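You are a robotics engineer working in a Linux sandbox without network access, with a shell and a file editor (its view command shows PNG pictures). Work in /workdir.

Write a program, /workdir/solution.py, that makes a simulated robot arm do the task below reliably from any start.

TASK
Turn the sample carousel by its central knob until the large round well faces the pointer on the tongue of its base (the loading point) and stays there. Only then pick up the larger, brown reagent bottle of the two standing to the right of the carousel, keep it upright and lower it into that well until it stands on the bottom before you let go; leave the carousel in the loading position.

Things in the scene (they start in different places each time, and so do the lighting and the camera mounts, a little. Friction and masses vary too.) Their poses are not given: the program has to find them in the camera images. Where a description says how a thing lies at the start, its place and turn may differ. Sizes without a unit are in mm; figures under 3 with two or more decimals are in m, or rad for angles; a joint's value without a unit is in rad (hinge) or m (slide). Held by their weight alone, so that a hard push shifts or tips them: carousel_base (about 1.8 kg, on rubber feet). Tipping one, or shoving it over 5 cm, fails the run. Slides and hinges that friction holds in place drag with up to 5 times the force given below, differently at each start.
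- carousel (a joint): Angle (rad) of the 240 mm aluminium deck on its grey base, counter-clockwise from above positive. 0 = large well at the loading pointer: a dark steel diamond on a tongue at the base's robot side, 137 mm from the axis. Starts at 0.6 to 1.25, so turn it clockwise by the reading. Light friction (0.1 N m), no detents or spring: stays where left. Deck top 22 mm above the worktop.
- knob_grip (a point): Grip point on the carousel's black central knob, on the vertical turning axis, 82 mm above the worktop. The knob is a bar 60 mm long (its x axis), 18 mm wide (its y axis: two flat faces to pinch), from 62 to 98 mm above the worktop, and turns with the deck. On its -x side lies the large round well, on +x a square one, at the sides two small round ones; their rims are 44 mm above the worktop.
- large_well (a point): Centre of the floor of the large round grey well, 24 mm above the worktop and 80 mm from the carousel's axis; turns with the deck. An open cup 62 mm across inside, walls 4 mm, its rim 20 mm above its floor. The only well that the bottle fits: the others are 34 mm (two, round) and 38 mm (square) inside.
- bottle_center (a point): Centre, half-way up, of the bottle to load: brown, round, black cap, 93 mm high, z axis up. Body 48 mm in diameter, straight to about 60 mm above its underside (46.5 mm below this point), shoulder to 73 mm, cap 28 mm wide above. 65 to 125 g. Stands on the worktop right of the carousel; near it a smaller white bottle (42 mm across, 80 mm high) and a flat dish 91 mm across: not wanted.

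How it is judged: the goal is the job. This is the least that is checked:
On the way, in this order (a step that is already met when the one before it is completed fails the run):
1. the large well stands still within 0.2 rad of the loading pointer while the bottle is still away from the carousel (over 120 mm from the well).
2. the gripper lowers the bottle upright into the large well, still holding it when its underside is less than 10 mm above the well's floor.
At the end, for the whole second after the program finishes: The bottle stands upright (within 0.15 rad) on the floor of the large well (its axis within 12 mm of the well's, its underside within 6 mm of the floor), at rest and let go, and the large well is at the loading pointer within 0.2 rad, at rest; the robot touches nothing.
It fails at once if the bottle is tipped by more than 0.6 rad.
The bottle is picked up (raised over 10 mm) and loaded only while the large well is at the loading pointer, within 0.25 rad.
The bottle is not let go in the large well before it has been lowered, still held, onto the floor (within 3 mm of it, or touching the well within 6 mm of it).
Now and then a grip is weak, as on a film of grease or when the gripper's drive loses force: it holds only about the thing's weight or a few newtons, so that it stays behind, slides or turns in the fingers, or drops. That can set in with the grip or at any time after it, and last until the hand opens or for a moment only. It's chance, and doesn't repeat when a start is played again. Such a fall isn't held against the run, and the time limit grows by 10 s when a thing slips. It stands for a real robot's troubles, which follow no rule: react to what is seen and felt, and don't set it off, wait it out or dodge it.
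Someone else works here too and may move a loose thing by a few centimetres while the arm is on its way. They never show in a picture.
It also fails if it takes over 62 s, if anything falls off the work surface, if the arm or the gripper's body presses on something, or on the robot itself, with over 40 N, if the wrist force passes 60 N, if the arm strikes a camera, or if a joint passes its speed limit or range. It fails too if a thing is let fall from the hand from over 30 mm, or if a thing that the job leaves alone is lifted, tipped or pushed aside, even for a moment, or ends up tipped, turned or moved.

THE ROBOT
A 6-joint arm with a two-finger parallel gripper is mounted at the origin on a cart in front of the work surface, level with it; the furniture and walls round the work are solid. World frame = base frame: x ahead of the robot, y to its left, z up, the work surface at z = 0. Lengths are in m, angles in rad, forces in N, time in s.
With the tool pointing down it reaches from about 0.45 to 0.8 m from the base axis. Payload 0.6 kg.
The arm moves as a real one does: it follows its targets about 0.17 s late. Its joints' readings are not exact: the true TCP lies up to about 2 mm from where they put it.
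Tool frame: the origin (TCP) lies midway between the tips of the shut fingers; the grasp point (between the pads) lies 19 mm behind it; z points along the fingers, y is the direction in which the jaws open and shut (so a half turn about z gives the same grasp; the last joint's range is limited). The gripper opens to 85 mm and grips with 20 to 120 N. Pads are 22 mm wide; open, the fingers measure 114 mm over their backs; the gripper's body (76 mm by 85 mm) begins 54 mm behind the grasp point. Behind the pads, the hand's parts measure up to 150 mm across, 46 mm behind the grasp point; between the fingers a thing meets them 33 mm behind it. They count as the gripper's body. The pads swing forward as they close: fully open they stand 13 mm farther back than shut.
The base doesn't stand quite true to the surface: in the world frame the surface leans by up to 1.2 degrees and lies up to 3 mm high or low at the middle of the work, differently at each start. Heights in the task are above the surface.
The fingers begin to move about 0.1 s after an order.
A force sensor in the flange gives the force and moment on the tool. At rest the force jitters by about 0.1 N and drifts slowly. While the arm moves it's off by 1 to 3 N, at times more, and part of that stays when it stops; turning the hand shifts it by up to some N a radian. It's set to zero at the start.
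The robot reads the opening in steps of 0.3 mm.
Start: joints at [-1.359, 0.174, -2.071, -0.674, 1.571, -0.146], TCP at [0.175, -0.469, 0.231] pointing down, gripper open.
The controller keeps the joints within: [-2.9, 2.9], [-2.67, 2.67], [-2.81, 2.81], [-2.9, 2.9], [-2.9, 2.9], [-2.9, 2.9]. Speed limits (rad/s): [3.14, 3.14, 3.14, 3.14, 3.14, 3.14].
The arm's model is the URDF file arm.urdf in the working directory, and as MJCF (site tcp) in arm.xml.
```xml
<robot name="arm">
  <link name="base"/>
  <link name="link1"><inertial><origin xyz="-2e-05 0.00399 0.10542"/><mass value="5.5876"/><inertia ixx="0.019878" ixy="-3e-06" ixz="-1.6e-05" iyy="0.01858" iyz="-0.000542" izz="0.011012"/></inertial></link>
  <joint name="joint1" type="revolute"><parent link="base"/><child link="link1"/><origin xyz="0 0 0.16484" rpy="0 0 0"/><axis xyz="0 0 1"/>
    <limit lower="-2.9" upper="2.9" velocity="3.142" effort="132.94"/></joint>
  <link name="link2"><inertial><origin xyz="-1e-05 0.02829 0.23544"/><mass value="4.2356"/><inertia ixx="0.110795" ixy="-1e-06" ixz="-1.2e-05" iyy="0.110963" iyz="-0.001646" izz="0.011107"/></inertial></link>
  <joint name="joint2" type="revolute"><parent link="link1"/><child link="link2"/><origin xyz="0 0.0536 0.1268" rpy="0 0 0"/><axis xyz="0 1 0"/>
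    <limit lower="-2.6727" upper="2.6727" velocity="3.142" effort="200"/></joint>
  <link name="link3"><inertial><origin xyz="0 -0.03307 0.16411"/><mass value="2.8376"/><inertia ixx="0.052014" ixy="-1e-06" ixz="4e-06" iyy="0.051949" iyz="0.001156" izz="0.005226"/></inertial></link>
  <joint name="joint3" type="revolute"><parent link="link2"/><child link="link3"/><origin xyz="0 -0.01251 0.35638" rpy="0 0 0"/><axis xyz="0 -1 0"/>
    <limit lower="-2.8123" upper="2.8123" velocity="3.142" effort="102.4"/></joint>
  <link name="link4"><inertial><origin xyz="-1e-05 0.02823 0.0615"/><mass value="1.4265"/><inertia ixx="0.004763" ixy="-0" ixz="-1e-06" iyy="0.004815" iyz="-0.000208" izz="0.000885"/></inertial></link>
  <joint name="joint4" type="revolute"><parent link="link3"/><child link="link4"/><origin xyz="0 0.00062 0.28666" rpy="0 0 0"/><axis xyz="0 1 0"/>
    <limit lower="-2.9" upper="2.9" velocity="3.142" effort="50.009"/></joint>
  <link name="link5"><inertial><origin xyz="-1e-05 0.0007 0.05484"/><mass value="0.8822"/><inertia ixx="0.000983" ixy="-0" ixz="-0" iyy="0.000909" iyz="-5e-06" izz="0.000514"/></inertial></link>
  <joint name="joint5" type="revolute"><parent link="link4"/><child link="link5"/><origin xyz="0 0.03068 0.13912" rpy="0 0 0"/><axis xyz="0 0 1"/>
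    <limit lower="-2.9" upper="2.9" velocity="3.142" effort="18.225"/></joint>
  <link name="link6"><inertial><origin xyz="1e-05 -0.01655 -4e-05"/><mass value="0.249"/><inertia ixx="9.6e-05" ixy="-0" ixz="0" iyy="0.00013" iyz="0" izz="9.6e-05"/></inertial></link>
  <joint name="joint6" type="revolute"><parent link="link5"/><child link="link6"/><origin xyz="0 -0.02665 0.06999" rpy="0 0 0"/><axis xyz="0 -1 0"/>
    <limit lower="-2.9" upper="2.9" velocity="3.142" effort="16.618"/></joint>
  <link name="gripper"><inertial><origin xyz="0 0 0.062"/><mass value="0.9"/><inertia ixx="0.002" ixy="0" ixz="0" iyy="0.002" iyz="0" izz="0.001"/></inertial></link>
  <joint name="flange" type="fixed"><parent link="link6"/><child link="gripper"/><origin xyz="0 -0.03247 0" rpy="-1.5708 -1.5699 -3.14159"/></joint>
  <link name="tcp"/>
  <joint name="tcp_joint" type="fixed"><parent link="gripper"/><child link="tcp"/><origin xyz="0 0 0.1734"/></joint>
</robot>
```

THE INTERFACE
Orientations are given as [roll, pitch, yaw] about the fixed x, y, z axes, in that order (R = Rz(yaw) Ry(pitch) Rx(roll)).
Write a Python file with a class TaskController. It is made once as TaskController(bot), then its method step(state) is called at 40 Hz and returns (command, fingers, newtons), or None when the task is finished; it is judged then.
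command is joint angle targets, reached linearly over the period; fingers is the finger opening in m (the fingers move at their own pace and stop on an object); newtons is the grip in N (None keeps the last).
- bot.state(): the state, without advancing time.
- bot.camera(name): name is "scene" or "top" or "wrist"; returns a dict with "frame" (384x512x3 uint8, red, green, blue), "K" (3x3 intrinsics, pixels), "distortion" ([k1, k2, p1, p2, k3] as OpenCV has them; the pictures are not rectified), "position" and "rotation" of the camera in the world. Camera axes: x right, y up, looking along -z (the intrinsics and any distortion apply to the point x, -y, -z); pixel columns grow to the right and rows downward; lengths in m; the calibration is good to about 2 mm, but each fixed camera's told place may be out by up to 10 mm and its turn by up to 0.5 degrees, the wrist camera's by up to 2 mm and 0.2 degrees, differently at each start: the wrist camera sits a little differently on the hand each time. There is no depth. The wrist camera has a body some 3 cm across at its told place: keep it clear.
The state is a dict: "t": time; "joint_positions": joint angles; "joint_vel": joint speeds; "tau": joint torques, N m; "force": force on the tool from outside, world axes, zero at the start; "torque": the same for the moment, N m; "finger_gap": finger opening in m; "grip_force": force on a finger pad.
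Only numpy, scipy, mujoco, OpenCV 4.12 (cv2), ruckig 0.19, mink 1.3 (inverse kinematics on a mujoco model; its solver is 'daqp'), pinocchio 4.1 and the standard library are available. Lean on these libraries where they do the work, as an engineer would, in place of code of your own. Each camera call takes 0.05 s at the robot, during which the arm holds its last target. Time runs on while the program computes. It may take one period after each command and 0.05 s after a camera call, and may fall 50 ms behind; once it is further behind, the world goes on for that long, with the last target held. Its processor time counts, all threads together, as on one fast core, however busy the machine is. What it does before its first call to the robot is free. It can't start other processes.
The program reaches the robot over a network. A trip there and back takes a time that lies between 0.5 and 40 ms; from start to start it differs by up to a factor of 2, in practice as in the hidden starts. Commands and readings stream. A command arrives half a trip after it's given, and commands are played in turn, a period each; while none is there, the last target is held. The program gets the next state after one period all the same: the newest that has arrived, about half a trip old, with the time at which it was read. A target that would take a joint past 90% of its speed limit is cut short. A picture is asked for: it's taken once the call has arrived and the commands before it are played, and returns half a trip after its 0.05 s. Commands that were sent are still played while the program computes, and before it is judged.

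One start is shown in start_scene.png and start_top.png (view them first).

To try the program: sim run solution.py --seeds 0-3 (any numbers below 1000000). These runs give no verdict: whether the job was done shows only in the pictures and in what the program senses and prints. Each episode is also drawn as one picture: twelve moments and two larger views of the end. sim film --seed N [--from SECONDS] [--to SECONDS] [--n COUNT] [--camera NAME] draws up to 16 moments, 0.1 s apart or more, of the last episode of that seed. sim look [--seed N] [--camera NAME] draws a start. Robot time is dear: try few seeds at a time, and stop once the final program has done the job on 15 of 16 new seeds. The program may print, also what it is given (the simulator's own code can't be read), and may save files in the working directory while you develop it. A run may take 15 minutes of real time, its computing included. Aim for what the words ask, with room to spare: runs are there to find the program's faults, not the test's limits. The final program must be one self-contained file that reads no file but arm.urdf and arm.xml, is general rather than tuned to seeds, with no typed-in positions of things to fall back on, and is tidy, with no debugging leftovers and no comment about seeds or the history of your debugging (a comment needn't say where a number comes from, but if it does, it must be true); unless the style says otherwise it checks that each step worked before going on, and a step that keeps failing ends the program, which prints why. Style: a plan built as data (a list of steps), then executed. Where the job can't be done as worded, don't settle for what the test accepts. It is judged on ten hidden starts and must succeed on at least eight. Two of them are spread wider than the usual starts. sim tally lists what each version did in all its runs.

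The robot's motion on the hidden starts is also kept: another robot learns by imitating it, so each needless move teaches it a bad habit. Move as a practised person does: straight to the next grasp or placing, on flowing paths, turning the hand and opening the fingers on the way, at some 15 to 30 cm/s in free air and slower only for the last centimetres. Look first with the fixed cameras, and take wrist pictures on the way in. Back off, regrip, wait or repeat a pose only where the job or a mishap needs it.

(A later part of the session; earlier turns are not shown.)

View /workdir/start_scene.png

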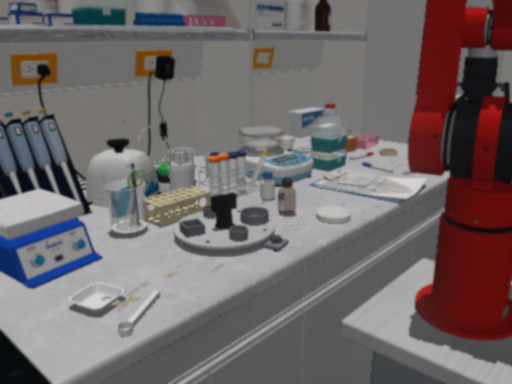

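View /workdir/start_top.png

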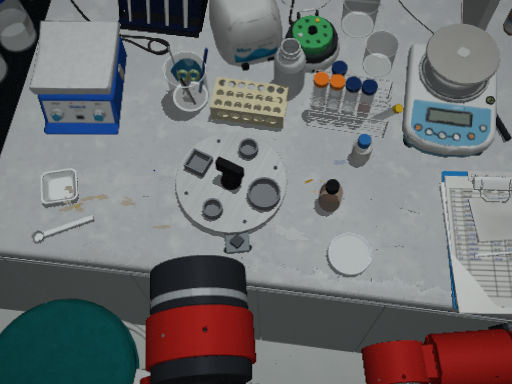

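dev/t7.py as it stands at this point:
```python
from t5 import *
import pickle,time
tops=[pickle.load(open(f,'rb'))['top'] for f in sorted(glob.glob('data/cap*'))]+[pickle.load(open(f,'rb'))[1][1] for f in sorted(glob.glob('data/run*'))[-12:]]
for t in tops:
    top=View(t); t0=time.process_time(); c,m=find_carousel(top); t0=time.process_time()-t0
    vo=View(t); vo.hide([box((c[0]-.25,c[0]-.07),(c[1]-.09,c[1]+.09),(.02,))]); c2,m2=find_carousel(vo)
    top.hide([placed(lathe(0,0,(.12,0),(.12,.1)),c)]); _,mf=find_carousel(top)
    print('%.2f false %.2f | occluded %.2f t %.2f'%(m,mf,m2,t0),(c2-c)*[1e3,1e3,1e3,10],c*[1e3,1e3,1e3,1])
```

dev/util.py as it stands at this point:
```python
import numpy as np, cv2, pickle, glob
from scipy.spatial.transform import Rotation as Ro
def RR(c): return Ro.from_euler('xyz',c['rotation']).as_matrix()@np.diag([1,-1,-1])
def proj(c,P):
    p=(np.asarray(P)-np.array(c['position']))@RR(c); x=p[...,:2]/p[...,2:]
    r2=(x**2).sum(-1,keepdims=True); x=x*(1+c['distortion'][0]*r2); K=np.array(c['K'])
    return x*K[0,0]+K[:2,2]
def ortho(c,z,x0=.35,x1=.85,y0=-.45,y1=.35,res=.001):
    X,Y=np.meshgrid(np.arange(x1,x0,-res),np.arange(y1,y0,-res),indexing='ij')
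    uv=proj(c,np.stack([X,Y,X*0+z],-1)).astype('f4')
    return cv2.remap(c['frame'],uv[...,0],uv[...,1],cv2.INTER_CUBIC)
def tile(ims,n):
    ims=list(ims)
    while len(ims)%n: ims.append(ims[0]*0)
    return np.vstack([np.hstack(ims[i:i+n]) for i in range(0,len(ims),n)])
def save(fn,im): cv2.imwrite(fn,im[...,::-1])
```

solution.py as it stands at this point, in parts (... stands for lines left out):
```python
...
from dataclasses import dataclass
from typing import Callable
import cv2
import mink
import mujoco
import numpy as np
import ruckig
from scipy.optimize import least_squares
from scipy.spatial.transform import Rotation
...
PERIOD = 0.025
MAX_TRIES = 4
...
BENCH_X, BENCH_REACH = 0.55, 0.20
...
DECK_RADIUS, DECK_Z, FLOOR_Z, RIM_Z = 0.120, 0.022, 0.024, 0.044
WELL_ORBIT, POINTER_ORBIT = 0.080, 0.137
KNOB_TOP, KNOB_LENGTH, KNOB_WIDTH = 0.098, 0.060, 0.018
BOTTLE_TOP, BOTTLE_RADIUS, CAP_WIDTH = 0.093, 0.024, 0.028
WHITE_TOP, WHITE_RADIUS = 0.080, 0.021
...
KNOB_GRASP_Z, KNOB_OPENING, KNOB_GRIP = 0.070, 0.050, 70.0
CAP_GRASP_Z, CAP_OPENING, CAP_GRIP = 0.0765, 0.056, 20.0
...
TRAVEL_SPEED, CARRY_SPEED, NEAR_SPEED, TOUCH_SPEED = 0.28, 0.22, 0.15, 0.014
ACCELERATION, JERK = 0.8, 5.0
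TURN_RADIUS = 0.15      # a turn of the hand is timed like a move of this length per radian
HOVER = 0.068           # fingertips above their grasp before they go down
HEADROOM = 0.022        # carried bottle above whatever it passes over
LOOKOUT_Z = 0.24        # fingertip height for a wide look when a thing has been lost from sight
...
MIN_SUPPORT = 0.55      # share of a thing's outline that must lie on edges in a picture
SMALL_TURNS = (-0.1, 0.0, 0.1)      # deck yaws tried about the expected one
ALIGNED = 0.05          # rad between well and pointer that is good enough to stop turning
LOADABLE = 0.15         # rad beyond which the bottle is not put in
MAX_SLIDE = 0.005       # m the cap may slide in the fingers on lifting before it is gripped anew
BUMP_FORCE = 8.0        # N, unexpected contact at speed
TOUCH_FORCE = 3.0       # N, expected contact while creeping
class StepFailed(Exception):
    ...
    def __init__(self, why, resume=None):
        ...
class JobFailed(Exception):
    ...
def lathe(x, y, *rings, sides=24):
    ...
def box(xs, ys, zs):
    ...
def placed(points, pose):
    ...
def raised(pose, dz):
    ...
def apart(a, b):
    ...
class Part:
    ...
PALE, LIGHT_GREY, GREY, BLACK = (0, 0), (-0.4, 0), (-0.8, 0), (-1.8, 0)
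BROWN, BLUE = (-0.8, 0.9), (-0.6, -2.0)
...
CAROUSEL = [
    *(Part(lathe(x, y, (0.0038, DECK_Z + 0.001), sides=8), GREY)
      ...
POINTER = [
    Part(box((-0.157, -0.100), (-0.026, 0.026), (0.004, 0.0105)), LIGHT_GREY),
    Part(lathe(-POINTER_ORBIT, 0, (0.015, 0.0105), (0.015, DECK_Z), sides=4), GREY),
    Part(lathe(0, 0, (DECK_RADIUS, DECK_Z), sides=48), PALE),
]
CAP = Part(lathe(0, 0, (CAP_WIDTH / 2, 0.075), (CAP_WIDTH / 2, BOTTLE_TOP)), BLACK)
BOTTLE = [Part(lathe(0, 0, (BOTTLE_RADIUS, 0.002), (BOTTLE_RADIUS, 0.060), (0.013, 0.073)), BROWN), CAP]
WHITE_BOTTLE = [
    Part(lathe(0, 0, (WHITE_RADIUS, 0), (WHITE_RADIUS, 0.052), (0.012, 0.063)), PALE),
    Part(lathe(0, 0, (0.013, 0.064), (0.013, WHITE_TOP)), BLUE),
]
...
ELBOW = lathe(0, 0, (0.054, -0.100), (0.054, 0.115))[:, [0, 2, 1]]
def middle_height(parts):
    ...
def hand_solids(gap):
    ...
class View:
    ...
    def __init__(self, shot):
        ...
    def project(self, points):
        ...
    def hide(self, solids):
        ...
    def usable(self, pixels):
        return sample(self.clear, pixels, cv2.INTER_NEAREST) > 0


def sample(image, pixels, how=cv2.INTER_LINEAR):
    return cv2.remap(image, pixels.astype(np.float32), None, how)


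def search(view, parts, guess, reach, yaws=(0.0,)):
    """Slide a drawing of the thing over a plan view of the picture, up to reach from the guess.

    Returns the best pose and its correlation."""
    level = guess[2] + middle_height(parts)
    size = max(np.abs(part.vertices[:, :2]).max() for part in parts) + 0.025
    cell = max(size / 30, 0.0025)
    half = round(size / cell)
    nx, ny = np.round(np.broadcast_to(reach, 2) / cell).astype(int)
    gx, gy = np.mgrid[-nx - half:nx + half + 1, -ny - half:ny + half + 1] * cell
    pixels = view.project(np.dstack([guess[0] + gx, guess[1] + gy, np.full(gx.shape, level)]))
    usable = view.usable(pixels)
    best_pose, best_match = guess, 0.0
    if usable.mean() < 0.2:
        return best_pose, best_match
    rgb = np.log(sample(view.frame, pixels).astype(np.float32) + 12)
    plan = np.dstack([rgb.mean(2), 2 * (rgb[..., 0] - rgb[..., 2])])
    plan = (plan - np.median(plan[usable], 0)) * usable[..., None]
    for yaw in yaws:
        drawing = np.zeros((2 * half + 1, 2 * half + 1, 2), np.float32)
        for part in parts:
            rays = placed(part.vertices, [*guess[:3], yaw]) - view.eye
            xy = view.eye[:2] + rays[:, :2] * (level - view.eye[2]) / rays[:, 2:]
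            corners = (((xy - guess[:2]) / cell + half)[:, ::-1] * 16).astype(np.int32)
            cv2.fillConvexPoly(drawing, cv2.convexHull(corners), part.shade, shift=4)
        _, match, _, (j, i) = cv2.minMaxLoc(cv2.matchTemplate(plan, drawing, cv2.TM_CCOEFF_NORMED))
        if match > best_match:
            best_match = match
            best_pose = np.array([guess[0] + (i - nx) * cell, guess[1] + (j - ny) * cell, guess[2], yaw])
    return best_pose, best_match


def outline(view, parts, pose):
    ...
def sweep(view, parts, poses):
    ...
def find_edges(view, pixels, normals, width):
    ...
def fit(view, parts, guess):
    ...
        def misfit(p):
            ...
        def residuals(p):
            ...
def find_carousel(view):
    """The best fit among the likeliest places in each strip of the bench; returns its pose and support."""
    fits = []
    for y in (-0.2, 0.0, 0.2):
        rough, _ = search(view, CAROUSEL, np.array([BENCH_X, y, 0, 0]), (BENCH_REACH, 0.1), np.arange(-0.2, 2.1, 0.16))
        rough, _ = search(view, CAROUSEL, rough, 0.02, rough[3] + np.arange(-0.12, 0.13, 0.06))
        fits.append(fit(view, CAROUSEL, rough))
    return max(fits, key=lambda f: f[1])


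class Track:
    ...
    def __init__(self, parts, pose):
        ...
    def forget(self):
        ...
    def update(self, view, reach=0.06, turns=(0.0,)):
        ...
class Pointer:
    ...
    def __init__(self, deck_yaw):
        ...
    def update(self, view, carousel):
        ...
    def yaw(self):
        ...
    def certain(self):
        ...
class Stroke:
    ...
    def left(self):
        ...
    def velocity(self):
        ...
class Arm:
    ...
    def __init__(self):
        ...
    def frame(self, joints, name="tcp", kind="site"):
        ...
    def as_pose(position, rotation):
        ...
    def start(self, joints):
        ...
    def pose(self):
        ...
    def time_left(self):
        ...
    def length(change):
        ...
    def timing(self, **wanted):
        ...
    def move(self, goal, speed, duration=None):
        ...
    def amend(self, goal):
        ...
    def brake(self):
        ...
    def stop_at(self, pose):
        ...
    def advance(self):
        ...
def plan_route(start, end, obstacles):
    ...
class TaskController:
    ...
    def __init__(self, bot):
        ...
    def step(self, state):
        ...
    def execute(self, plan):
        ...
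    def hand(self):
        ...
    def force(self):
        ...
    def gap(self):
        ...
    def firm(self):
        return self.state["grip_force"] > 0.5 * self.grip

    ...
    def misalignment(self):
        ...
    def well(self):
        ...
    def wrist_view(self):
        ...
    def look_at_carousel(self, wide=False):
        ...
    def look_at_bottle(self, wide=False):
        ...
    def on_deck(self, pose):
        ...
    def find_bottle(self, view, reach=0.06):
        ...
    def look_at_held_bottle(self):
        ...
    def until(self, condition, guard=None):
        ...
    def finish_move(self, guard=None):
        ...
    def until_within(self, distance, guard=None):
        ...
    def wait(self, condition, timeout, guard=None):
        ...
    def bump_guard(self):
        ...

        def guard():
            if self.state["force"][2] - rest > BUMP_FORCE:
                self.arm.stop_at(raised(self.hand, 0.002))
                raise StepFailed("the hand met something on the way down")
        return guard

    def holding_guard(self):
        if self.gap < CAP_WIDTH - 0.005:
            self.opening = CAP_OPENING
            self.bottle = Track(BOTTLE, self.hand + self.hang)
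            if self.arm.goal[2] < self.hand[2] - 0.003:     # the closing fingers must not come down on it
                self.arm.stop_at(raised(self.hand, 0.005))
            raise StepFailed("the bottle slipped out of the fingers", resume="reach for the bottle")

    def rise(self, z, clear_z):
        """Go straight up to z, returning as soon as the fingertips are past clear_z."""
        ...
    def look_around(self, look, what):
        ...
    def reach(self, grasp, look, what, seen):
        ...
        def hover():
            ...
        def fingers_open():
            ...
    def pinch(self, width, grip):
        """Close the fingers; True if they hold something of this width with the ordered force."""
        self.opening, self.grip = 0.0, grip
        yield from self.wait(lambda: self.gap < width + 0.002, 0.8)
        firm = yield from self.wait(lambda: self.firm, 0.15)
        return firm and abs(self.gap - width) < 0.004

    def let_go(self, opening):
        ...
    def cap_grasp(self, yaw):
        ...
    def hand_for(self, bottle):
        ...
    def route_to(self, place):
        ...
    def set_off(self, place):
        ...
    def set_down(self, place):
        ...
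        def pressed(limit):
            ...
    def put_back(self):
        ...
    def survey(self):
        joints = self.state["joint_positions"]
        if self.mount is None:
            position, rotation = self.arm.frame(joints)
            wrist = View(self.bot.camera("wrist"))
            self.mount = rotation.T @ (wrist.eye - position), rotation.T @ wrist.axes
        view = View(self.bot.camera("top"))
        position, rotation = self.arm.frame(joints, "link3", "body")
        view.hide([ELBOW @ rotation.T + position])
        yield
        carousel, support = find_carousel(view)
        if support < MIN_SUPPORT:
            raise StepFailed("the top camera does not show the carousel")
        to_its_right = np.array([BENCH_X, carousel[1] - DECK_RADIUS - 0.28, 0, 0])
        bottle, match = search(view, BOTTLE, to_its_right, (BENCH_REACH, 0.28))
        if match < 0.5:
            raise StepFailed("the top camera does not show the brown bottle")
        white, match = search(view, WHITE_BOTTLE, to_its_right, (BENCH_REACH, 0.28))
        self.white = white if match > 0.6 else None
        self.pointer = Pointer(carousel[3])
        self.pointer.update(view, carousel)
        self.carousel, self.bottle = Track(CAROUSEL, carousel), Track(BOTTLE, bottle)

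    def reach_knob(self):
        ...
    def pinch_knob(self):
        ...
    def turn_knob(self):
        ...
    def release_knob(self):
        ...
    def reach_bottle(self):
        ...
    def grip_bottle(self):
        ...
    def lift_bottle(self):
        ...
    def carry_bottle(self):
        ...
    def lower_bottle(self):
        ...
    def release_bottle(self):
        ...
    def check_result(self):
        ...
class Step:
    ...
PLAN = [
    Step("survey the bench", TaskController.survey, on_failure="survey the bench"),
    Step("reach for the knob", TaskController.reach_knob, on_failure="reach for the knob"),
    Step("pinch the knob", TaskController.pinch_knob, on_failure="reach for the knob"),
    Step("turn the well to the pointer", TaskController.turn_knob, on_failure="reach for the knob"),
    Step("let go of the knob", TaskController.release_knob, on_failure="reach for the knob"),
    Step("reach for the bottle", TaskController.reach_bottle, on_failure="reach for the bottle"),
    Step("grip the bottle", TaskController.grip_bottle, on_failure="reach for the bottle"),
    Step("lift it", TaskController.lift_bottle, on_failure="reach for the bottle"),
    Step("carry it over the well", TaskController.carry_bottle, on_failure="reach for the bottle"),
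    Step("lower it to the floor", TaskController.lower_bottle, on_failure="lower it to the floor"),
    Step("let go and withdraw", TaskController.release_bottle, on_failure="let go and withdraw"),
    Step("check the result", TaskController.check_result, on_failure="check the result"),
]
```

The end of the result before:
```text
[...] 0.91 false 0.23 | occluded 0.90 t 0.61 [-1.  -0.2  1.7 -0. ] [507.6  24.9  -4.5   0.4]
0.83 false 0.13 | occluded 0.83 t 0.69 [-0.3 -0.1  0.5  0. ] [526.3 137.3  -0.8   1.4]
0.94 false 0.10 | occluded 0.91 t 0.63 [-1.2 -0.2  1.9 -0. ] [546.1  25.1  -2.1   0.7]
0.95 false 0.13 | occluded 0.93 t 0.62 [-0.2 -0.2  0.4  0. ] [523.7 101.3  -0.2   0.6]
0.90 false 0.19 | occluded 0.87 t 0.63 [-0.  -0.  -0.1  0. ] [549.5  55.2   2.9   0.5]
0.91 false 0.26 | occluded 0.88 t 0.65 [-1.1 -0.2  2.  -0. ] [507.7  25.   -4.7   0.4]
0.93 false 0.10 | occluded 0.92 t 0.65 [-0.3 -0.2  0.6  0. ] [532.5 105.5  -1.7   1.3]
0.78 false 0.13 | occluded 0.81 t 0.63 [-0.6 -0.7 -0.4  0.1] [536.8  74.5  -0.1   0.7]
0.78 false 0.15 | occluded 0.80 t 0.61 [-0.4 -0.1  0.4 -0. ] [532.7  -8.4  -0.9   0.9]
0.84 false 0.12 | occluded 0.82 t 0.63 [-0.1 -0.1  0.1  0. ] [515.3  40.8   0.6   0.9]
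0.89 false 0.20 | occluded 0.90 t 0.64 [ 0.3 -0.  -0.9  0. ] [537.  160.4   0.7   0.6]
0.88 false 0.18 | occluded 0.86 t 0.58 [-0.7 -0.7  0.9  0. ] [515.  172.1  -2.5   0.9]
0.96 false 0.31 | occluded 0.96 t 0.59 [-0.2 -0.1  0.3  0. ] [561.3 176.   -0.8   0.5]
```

```bash
cd /workdir; python - <<'E'
s=open('solution.py').read()
def rep(a,b):
    global s
    assert s.count(a)==1,a
    s=s.replace(a,b)
rep("def search(view, parts, guess, reach, yaws=(0.0,)):","def search(view, parts, guess, reach, yaws=(0.0,), detail=30):")
rep('''up to reach from the guess.

    Returns the best''','''up to reach from the guess.

    The drawing has about detail cells from centre to edge. Returns the best''')
rep("max(size / 30, 0.0025)","max(size / detail, 0.0025)")
rep('''        rough, _ = search(view, CAROUSEL, np.array([BENCH_X, y, 0, 0]), (BENCH_REACH, 0.1), np.arange(-0.2, 2.1, 0.16))
''','''        strip = np.array([BENCH_X, y, 0, 0])
        rough, _ = search(view, CAROUSEL, strip, (BENCH_REACH, 0.1), np.arange(-0.2, 2.1, 0.16), detail=15)
''')
rep("np.arange(-0.12, 0.13, 0.06))","np.arange(-0.16, 0.17, 0.08))")
rep("Track(CAROUSEL, carousel), Track","Track(CAROUSEL, carousel * [1, 1, 0, 1]), Track")
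rep('''
# Motion.''','''TIGHT_GRIP = 70.0       # N, ordered when the grip on the cap is felt to give

# Motion.''')
rep('''    def holding_guard(self):
''','''    def holding_guard(self):
        """Squeezes harder when the grip gives, and fails the step when the bottle is gone."""
        if not self.firm:
            self.grip = TIGHT_GRIP
''')
rep('''        return self.state["grip_force"] > 0.5 * self.grip
''','''        return self.state["grip_force"] > 0.5 * CAP_GRIP
''')
rep("of this width with the ordered force.","of this width firmly.")
open('solution.py','w').write(s)
E
cd dev; python t7.py | cut -c1-80 | awk 'NR%2'; cd ..; awk 'length>120' solution.py; sed -n '/^class TaskController/,$p' solution.py
```

```text
0.75 false 0.17 | occluded 0.76 t 0.45 [ 0.  -0.1 -0.   0. ] [534.8 197.1  -2.4 
0.76 false 0.08 | occluded 0.72 t 0.44 [-0.1 -0.2 -0.2  0. ] [532.7 155.1  -0.5 
0.91 false 0.14 | occluded 0.91 t 0.38 [-1.6 -0.5  2.5  0. ] [543.6  44.5  -6.  
0.82 false 0.10 | occluded 0.83 t 0.41 [-0.2 -0.2  0.2  0. ] [520.5  70.7  -0.2 
0.82 false 0.17 | occluded 0.83 t 0.44 [-0.3 -0.1  0.5  0. ] [526.2 137.2  -0.6 
0.94 false 0.11 | occluded 0.91 t 0.30 [-1.2 -0.2  1.8  0. ] [546.   25.1  -1.9 
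0.84 false 0.15 | occluded 0.83 t 0.37 [-0.2 -0.1  0.5  0. ] [526.2 137.2  -0.5 
0.95 false 0.15 | occluded 0.93 t 0.31 [-0.2 -0.2  0.4  0. ] [523.7 101.3  -0.2 
0.91 false 0.26 | occluded 0.90 t 0.31 [-1.  -0.2  1.8 -0. ] [507.7  25.   -4.7 
0.76 false 0.16 | occluded 0.79 t 0.34 [-0.6 -0.6 -0.2  0.1] [536.7  74.5  -0.1 
0.84 false 0.08 | occluded 0.82 t 0.32 [-0.1 -0.1  0.1  0. ] [515.3  40.8   0.6 
0.88 false 0.17 | occluded 0.86 t 0.31 [-0.7 -0.7  0.9  0. ] [515.  172.1  -2.5 
class TaskController:
    """Executes PLAN. Steps are generators that yield once per control period."""

    def __init__(self, bot):
        self.bot = bot
        self.arm = Arm()
        self.state = bot.state()
        self.arm.start(self.state["joint_positions"])
        self.opening, self.grip = self.state["finger_gap"], KNOB_GRIP
        self.forces = []
        self.mount = None       # wrist camera in the tool frame
        self.carousel = self.pointer = self.bottle = self.white = None
        self.hang = None        # held bottle's pose less the hand's
        self.job = self.execute(PLAN)

    def step(self, state):
        self.state = state
        self.forces = self.forces[-7:] + [state["force"]]
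        try:
            next(self.job)
        except StopIteration:
            return None
        return self.arm.advance(), self.opening, self.grip

    def execute(self, plan):
        names = [step.name for step in plan]
        failures = dict.fromkeys(names, 0)
        index = 0
        while index < len(plan):
            step = plan[index]
            try:
                yield from step.action(self)
                index += 1
            except StepFailed as failure:
                failures[step.name] += 1
                print(f"{self.state['t']:.1f} s, '{step.name}' failed: {failure}")
                self.arm.brake()
                yield from self.finish_move()
                if failures[step.name] >= MAX_TRIES:
                    print(f"Giving up: '{step.name}' failed {MAX_TRIES} times.")
                    return
                index = names.index(failure.resume or step.on_failure)
            except JobFailed as failure:
                print(f"Giving up at '{step.name}': {failure}")
                return
        print(f"Done at {self.state['t']:.1f} s.")

    # Senses

    @property
    def hand(self):
        return self.arm.as_pose(*self.arm.frame(self.state["joint_positions"]))

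    @property
    def force(self):
        return np.mean(self.forces, 0)

    @property
    def gap(self):
        return self.state["finger_gap"]

    @property
    def firm(self):
        return self.state["grip_force"] > 0.5 * CAP_GRIP

    @property
    def misalignment(self):
        return self.carousel.pose[3] - self.pointer.yaw

    @property
    def well(self):
        """Pose of the centre of the large well's floor."""
        return np.r_[placed([-WELL_ORBIT, 0, FLOOR_Z], self.carousel.pose), 0.0]

    def wrist_view(self):
        view = View(self.bot.camera("wrist"))
        rotation = view.axes @ self.mount[1].T
        position = view.eye - rotation @ self.mount[0]
        view.hand = self.arm.as_pose(position, rotation)
        view.hide(solid @ rotation.T + position for solid in hand_solids(self.gap))
        return view

    def look_at_carousel(self, wide=False):
        view = self.wrist_view()
        if wide:
            found = self.carousel.update(view, 0.12, np.arange(-1.2, 1.3, 0.12))
        else:
            found = self.carousel.update(view, turns=SMALL_TURNS)
        if found and view.hand[2] > KNOB_TOP:
            yield
            self.pointer.update(view, self.carousel.pose)
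            yield
            self.find_bottle(view)
        return found and self.pointer.certain

    def look_at_bottle(self, wide=False):
        view = self.wrist_view()
        found = self.find_bottle(view, 0.20 if wide else 0.06)
        yield
        if self.white is not None:
            pose, match = search(view, WHITE_BOTTLE, self.white, 0.05)
            if match > 0.6:
                self.white = pose
        if found and self.on_deck(self.bottle.pose):
            view.hide(placed(part.vertices, self.bottle.pose) for part in BOTTLE)
            self.carousel.update(view, turns=np.arange(-0.3, 0.4, 0.1))
        return found

    def on_deck(self, pose):
        return apart(pose, self.carousel.pose) < DECK_RADIUS

    def find_bottle(self, view, reach=0.06):
        """A bottle not yet seen up close is looked for on the worktop and, if near the deck, on that too."""
        if self.bottle.seen:
            return self.bottle.update(view, reach)
        levels = [0.0, FLOOR_Z] if apart(self.bottle.pose, self.carousel.pose) < DECK_RADIUS + reach else [0.0]
        for level in levels:
            guess = np.r_[self.bottle.pose[:2], self.carousel.pose[2] + level, 0.0]
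            track = Track(BOTTLE, guess)
            if track.update(view, reach) and self.on_deck(track.pose) == (level > 0):
                self.bottle = track
                return True
        return False

    def look_at_held_bottle(self):
        """Measure from its cap how far down the bottle hangs; returns the view with the bottle masked out."""
        view = self.wrist_view()
        hangs = np.array([np.r_[self.hang[:2], -z, 0.0] for z in np.arange(0.068, BOTTLE_TOP + 0.003, 0.0005)])
        scores = sweep(view, [CAP], view.hand + hangs)
        if scores.max() > 2.0:
            self.hang = hangs[scores.argmax()]
        view.hide(placed(part.vertices, view.hand + self.hang) for part in BOTTLE)
        return view

    # Building blocks

    def until(self, condition, guard=None):
        """Let the move run until the condition holds or the move is over; the guard may fail the step."""
        while True:
            if guard:
                guard()
            if condition() or not self.arm.strokes:
                return
            yield

    def finish_move(self, guard=None):
        yield from self.until(lambda: False, guard)

    def until_within(self, distance, guard=None):
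        yield from self.until(lambda: np.linalg.norm((self.arm.goal - self.arm.pose)[:3]) < distance, guard)

    def wait(self, condition, timeout, guard=None):
        """Let periods pass until the condition holds; False if it has not after the timeout."""
        for _ in range(round(timeout / PERIOD)):
            if guard:
                guard()
            if condition():
                return True
            yield
        return False

    def bump_guard(self):
        """A guard that unloads the hand and fails the step when the hand meets something below it."""
        rest = self.force[2]

        def guard():
            if self.state["force"][2] - rest > BUMP_FORCE:
                self.arm.stop_at(raised(self.hand, 0.002))
                raise StepFailed("the hand met something on the way down")
        return guard

    def holding_guard(self):
        """Squeezes harder when the grip gives, and fails the step when the bottle is gone."""
        if not self.firm:
            self.grip = TIGHT_GRIP
        if self.gap < CAP_WIDTH - 0.005:
            self.opening = CAP_OPENING
            self.bottle = Track(BOTTLE, self.hand + self.hang)
            if self.arm.goal[2] < self.hand[2] - 0.003:     # the closing fingers must not come down on it
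                self.arm.stop_at(raised(self.hand, 0.005))
            raise StepFailed("the bottle slipped out of the fingers", resume="reach for the bottle")

    def rise(self, z, clear_z):
        """Go straight up to z, returning as soon as the fingertips are past clear_z."""
        if self.arm.goal[2] < clear_z:
            self.arm.move(raised(self.arm.goal, z - self.arm.goal[2]), TRAVEL_SPEED)
            yield from self.until(lambda: self.arm.pose[2] > clear_z)

    def look_around(self, look, what):
        """Back up for a wide view of a thing that is not where it should be."""
        self.arm.brake()
        yield from self.rise(LOOKOUT_Z, LOOKOUT_Z)
        for _ in range(MAX_TRIES):
            if (yield from look(wide=True)):
                return
            yield from self.wait(lambda: False, 0.3)
        raise JobFailed(f"{what} is nowhere to be seen")

    def reach(self, grasp, look, what, seen):
        """Bring the open fingers around a thing; grasp() is the latest estimate of where they belong."""
        def hover():
            return raised(grasp(), HOVER)

        def fingers_open():
            return self.gap > self.opening - 0.015

        if not (seen and apart(self.arm.goal, grasp()) < 0.008 and self.arm.goal[2] < grasp()[2] + 0.015):
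            clear_z = self.carousel.pose[2] + KNOB_TOP
            yield from self.rise(max(hover()[2], clear_z + 0.04), max(hover()[2] - 0.04, clear_z))
            self.arm.move(hover(), TRAVEL_SPEED)
            yield from self.until_within(0.09)
            yield from look()
            self.arm.amend(hover())
            yield from self.until_within(0.015)
            yield from self.wait(fingers_open, 1.0)
            descent_from = self.arm.goal[2]
            self.arm.move(grasp(), NEAR_SPEED)
            yield from self.until(lambda: self.arm.pose[2] < descent_from - 0.005)
            if not (yield from look()):
                yield from self.look_around(look, what)
                raise StepFailed(f"{what} was not where it was expected")
            if self.arm.length(self.arm.goal - grasp()) > 0.008:
                self.arm.brake()
                self.arm.move(np.r_[grasp()[:2], max(self.arm.goal[2], hover()[2] - 0.03), grasp()[3]], NEAR_SPEED)
                yield from self.until_within(0.004)
        guard = self.bump_guard()
        self.arm.move(grasp(), NEAR_SPEED)
        yield from self.finish_move(guard)
        yield from look()
        if apart(self.arm.goal, grasp()) > 0.010:
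            raise StepFailed("it is no longer between the fingers")
        if self.arm.length(self.arm.goal - grasp()) > 0.003:
            self.arm.amend(grasp())
            yield from self.finish_move(guard)

    def pinch(self, width, grip):
        """Close the fingers; True if they hold something of this width firmly."""
        self.opening, self.grip = 0.0, grip
        yield from self.wait(lambda: self.gap < width + 0.002, 0.8)
        firm = yield from self.wait(lambda: self.firm, 0.15)
        return firm and abs(self.gap - width) < 0.004

    def let_go(self, opening):
        self.opening = opening
        if not (yield from self.wait(lambda: self.gap > opening - 0.014, 1.5)):
            raise StepFailed("the fingers do not open")

    def cap_grasp(self, yaw):
        """The grasp on the cap, turned from yaw only as far as keeps the fingers off the white bottle."""
        position = raised(self.bottle.pose, CAP_GRASP_Z)[:3]
        if self.white is not None:
            for turn in (0.0, 0.3, -0.3, 0.6, -0.6, 0.9, -0.9):
                along, across, _ = np.abs(placed(self.white[:3] - position, [0, 0, 0, -yaw - turn]))
                if along > 0.030 or across > CAP_OPENING / 2 + 0.036:
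                    return np.r_[position, yaw + turn]
        return np.r_[position, yaw]

    def hand_for(self, bottle):
        """The hand's pose that puts the held bottle's underside here."""
        return np.r_[bottle[:3] - self.hang[:3], self.arm.goal[3]]

    def route_to(self, place):
        """Bend, height of the bottle's underside, and height from which it may move sideways."""
        obstacles = [(self.carousel.pose, DECK_RADIUS, RIM_Z)]
        obstacles += [(placed([x, 0, 0], self.carousel.pose), KNOB_WIDTH / 2, KNOB_TOP)
                      for x in (-KNOB_LENGTH / 2, 0, KNOB_LENGTH / 2)]
        if self.white is not None:
            obstacles.append((self.white, WHITE_RADIUS + 0.008, WHITE_TOP))
        bend, height, free_run = plan_route((self.arm.goal + self.hang)[:2], place[:2], obstacles)
        top = self.carousel.pose[2] + height
        return bend, top + HEADROOM, top - free_run / 2

    def set_off(self, place):
        """Lift the held bottle and start it towards a point above place."""
        bend, z, clear_z = self.route_to(place)
        start = self.arm.goal + self.hang
        clear_z = max(clear_z, self.carousel.pose[2] + 0.03)
        self.arm.move(self.hand_for(np.r_[start[:2], max(z, start[2])]), NEAR_SPEED)
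        yield from self.until(lambda: (self.arm.pose + self.hang)[2] > clear_z, self.holding_guard)
        if bend is not None:
            self.arm.move(self.hand_for(np.r_[bend, z]), CARRY_SPEED)
            yield from self.until_within(0.04, self.holding_guard)
        self.arm.move(self.hand_for(np.r_[place[:2], z]), CARRY_SPEED)

    def set_down(self, place):
        """Lower the held bottle until it meets something; returns its height above place and whether it touched."""
        standing = self.hand_for(place)
        rest = self.force[2]

        def pressed(limit):
            return min(force[2] for force in self.forces[-2:]) - rest > limit

        if self.arm.goal[2] > standing[2] + 0.006:
            self.arm.move(raised(standing, 0.005), NEAR_SPEED)
        yield from self.until(lambda: self.arm.pose[2] < standing[2] + 0.008 or pressed(BUMP_FORCE), self.holding_guard)
        self.arm.move(raised(standing, -0.008), TOUCH_SPEED)
        yield from self.until(lambda: self.hand[2] < standing[2] + 0.008 or pressed(BUMP_FORCE), self.holding_guard)
        touched = pressed(BUMP_FORCE)
        if not touched:
            rest = self.force[2]
            touched = yield from self.wait(lambda: pressed(TOUCH_FORCE), self.arm.time_left + 0.2, self.holding_guard)
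        self.arm.stop_at(np.r_[self.arm.goal[:2], self.hand[2], self.arm.goal[3]])
        if not touched or self.hand[2] > standing[2] + 0.004:
            # The bottle may have slid in the fingers.
            yield
            self.look_at_held_bottle()
        return (self.hand + self.hang - place)[2], touched

    def put_back(self):
        """Stand the held bottle where it was picked up and let go."""
        self.arm.brake()
        yield from self.wait(lambda: not self.arm.strokes and abs(self.hand[2] - self.arm.goal[2]) < 0.002,
                             0.8, self.holding_guard)
        self.look_at_held_bottle()
        if apart(self.arm.goal + self.hang, self.bottle.pose) > 0.02:
            yield from self.set_off(self.bottle.pose)
            yield from self.until_within(0.008, self.holding_guard)
        yield from self.set_down(self.bottle.pose)
        yield from self.let_go(CAP_OPENING)

    # Steps

    def survey(self):
        joints = self.state["joint_positions"]
        if self.mount is None:
            position, rotation = self.arm.frame(joints)
            wrist = View(self.bot.camera("wrist"))
            self.mount = rotation.T @ (wrist.eye - position), rotation.T @ wrist.axes
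        view = View(self.bot.camera("top"))
        position, rotation = self.arm.frame(joints, "link3", "body")
        view.hide([ELBOW @ rotation.T + position])
        yield
        carousel, support = find_carousel(view)
        if support < MIN_SUPPORT:
            raise StepFailed("the top camera does not show the carousel")
        to_its_right = np.array([BENCH_X, carousel[1] - DECK_RADIUS - 0.28, 0, 0])
        bottle, match = search(view, BOTTLE, to_its_right, (BENCH_REACH, 0.28))
        if match < 0.5:
            raise StepFailed("the top camera does not show the brown bottle")
        white, match = search(view, WHITE_BOTTLE, to_its_right, (BENCH_REACH, 0.28))
        self.white = white if match > 0.6 else None
        self.pointer = Pointer(carousel[3])
        self.pointer.update(view, carousel)
        self.carousel, self.bottle = Track(CAROUSEL, carousel * [1, 1, 0, 1]), Track(BOTTLE, bottle)

    def reach_knob(self):
        self.opening = KNOB_OPENING
        yield from self.reach(lambda: raised(self.carousel.pose, KNOB_GRASP_Z), self.look_at_carousel,
                              "the carousel with its pointer", self.carousel.seen)

    def pinch_knob(self):
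        if not (yield from self.pinch(KNOB_WIDTH, KNOB_GRIP)):
            yield from self.let_go(KNOB_OPENING)
            raise StepFailed("the fingers did not close firmly on the knob")

    def turn_knob(self):
        start = self.hand[3]
        self.arm.move(self.arm.goal - [0, 0, 0, self.misalignment], NEAR_SPEED)
        yield from self.until(lambda: self.gap > KNOB_WIDTH + 0.006)     # the knob prises a weak grip open
        self.arm.brake()
        yield from self.wait(lambda: abs(self.hand[3] - self.arm.goal[3]) < 0.02, 0.6)
        self.carousel.pose[3] += self.arm.goal[3] - start

    def release_knob(self):
        yield from self.let_go(KNOB_OPENING)
        if not self.carousel.update(self.wrist_view(), 0.02, np.arange(-0.2, 0.9, 0.1)):
            yield from self.look_around(self.look_at_carousel, "the carousel")
        if abs(self.misalignment) > ALIGNED:
            raise StepFailed(f"the well is {self.misalignment:+.2f} rad from the pointer")

    def reach_bottle(self):
        self.opening = CAP_OPENING
        if not self.bottle.seen:
            self.bottle.pose[2] = self.carousel.pose[2] + self.on_deck(self.bottle.pose) * FLOOR_Z
        yaw = self.arm.goal[3]
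        yield from self.reach(lambda: self.cap_grasp(yaw), self.look_at_bottle,
                              "the upright bottle", self.bottle.seen)
        if abs(self.misalignment) > LOADABLE:
            raise StepFailed("the well has left the pointer", resume="reach for the knob")

    def grip_bottle(self):
        if not (yield from self.pinch(CAP_WIDTH, CAP_GRIP)):
            yield from self.let_go(CAP_OPENING)
            raise StepFailed("the fingers did not close firmly on the cap")
        # The jaws centre the cap between them, but not along the pads.
        hand = self.hand
        along = np.array([np.cos(hand[3]), np.sin(hand[3])])
        offset = self.bottle.pose - hand
        self.hang = np.r_[along * (along @ offset[:2]), offset[2], 0.0]

    def lift_bottle(self):
        gripped_at, hang = self.hand[2], self.hang
        _, z, _ = self.route_to(self.well)
        self.arm.move(self.hand_for(np.r_[(self.arm.goal + hang)[:2], z]), NEAR_SPEED)
        yield from self.wait(lambda: self.hand[2] > gripped_at + 0.005 or not self.firm, 1.0, self.holding_guard)
        self.look_at_held_bottle()
        yield
        if hang[2] - self.hang[2] > MAX_SLIDE or not self.firm:
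            yield from self.put_back()
            raise StepFailed("the grip on the cap is weak")

    def carry_bottle(self):
        yield from self.set_off(self.well)
        yield from self.until_within(0.015, self.holding_guard)
        self.carousel.update(self.look_at_held_bottle(), turns=SMALL_TURNS)
        if abs(self.misalignment) > LOADABLE:
            yield from self.put_back()
            raise StepFailed("the well has left the pointer", resume="reach for the knob")
        self.arm.amend(np.r_[self.hand_for(self.well)[:2], self.arm.goal[2:]])
        yield from self.until_within(0.008, self.holding_guard)

    def lower_bottle(self):
        height, touched = yield from self.set_down(self.well)
        if touched and abs(height - (RIM_Z - FLOOR_Z)) < 0.008:
            yield from self.put_back()
            raise StepFailed("the bottle met the well's rim", resume="reach for the bottle")
        if height > (0.005 if touched else 0.001):
            raise StepFailed("the bottle is not on the well's floor yet")

    def release_bottle(self):
        yield from self.let_go(CAP_OPENING)
        z = self.well[2] + CAP_GRASP_Z + HOVER
        yield from self.rise(z, z)

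    def check_result(self):
        view = self.wrist_view()
        self.bottle = Track(BOTTLE, self.well)
        yield
        if not self.bottle.update(view):
            raise StepFailed("the bottle is not to be seen standing in the well")
        view.hide(placed(part.vertices, self.bottle.pose) for part in BOTTLE)
        self.carousel.update(view, turns=SMALL_TURNS)
        if apart(self.bottle.pose, self.well) > 0.012:
            raise StepFailed("the bottle stands beside the well", resume="reach for the bottle")
        if abs(self.misalignment) > LOADABLE:
            raise StepFailed("the well has left the pointer", resume="reach for the knob")


@dataclass
class Step:
    name: str
    action: Callable
    on_failure: str


PLAN = [
    Step("survey the bench", TaskController.survey, on_failure="survey the bench"),
    Step("reach for the knob", TaskController.reach_knob, on_failure="reach for the knob"),
    Step("pinch the knob", TaskController.pinch_knob, on_failure="reach for the knob"),
    Step("turn the well to the pointer", TaskController.turn_knob, on_failure="reach for the knob"),
    Step("let go of the knob", TaskController.release_knob, on_failure="reach for the knob"),
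    Step("reach for the bottle", TaskController.reach_bottle, on_failure="reach for the bottle"),
    Step("grip the bottle", TaskController.grip_bottle, on_failure="reach for the bottle"),
    Step("lift it", TaskController.lift_bottle, on_failure="reach for the bottle"),
    Step("carry it over the well", TaskController.carry_bottle, on_failure="reach for the bottle"),
    Step("lower it to the floor", TaskController.lower_bottle, on_failure="lower it to the floor"),
    Step("let go and withdraw", TaskController.release_bottle, on_failure="let go and withdraw"),
    Step("check the result", TaskController.check_result, on_failure="check the result"),
]
```

```bash
cd /workdir; sed -i 's/self.arm.goal\[2\] < self.hand\[2\] - 0.003:/self.arm.goal[2] < self.hand[2] - 0.006:/' solution.py; cd dev; python - <<'E'
from util import *
for f in sorted(glob.glob('../data/run*'))[2:]:
    log,p,notes=pickle.load(open(f,'rb'))
    T={n[4]:n[1] for n in notes if n[3]=='STEP'}
    r=np.array([np.hypot(*l[2][:2]) for l in log]); k=r.argmin(); q=np.array([l[0]['joint_positions'] for l in log])
    s='%s rmin %.3f at %.1f q3 %.2f q4 %.2f'%(f[-10:],r[k],log[k][0]['t'],q[:,2].min(),q[:,3].min())
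    if 'let go and withdraw' in T:
        a,b=T['lower it to the floor'],T['let go and withdraw']; z=np.array([l[2][2] for l in log]); F=np.array([l[0]['force'][2] for l in log])
        i=a+np.argmax(z[a:b]<z[b]+.009); j=a+np.argmax(z[a:b]<z[b]+.0015)
        if j>i+2: s+=' creep noise %.1f fast noise %.1f'%(np.minimum(F[i:j-1],F[i+1:j]).max()-F[i-8:i].mean(),F[a:i].max()-F[a-8:a].mean())
    print(s)
E
cd ..; sim film --seed 18 --from 1.0 --to 2.5 --n 6 --camera scene
```

```text
384412.pkl rmin 0.375 at 1.9 q3 -2.53 q4 -1.38 creep noise 0.9 fast noise 1.6
386053.pkl rmin 0.384 at 1.8 q3 -2.51 q4 -1.26 creep noise 1.3 fast noise 1.4
392326.pkl rmin 0.414 at 1.6 q3 -2.42 q4 -1.26 creep noise 0.4 fast noise 2.0
397442.pkl rmin 0.396 at 1.7 q3 -2.47 q4 -1.14 creep noise 1.0 fast noise 1.9
415355.pkl rmin 0.406 at 1.6 q3 -2.45 q4 -1.30 creep noise 1.0 fast noise 1.8
418315.pkl rmin 0.398 at 1.7 q3 -2.47 q4 -1.32 creep noise 0.5 fast noise 1.9
422731.pkl rmin 0.397 at 1.7 q3 -2.46 q4 -1.26 creep noise 0.6 fast noise 1.5
439439.pkl rmin 0.385 at 1.9 q3 -2.51 q4 -1.32 creep noise 0.4 fast noise 1.9
643207.pkl rmin 0.419 at 1.7 q3 -2.41 q4 -1.31 creep noise 0.4 fast noise 1.4
645234.pkl rmin 0.394 at 1.8 q3 -2.49 q4 -1.27 creep noise 0.9 fast noise 1.0
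654272.pkl rmin 0.413 at 1.8 q3 -2.43 q4 -1.20
670111.pkl rmin 0.406 at 1.6 q3 -2.46 q4 -1.38 creep noise 0.5 fast noise 1.0
680273.pkl rmin 0.394 at 1.8 q3 -2.49 q4 -1.26
680615.pkl rmin 0.404 at 1.6 q3 -2.46 q4 -1.23 creep noise 0.5 fast noise 1.4
684925.pkl rmin 0.424 at 1.6 q3 -2.40 q4 -1.32 creep noise 0.4 fast noise 1.6
896021.pkl rmin 0.405 at 1.7 q3 -2.46 q4 -1.36 creep noise 0.9 fast noise 1.6
896072.pkl rmin 0.384 at 1.8 q3 -2.51 q4 -1.17 creep noise 0.0 fast noise 1.1
902727.pkl rmin 0.374 at 1.9 q3 -2.54 q4 -1.26 creep noise 0.2 fast noise 1.2
911381.pkl rmin 0.390 at 1.8 q3 -2.49 q4 -1.17 creep noise 0.8 fast noise 1.0
picture: /workdir/pics/part_1_18.png
```

View /workdir/pics/part_1_18.png

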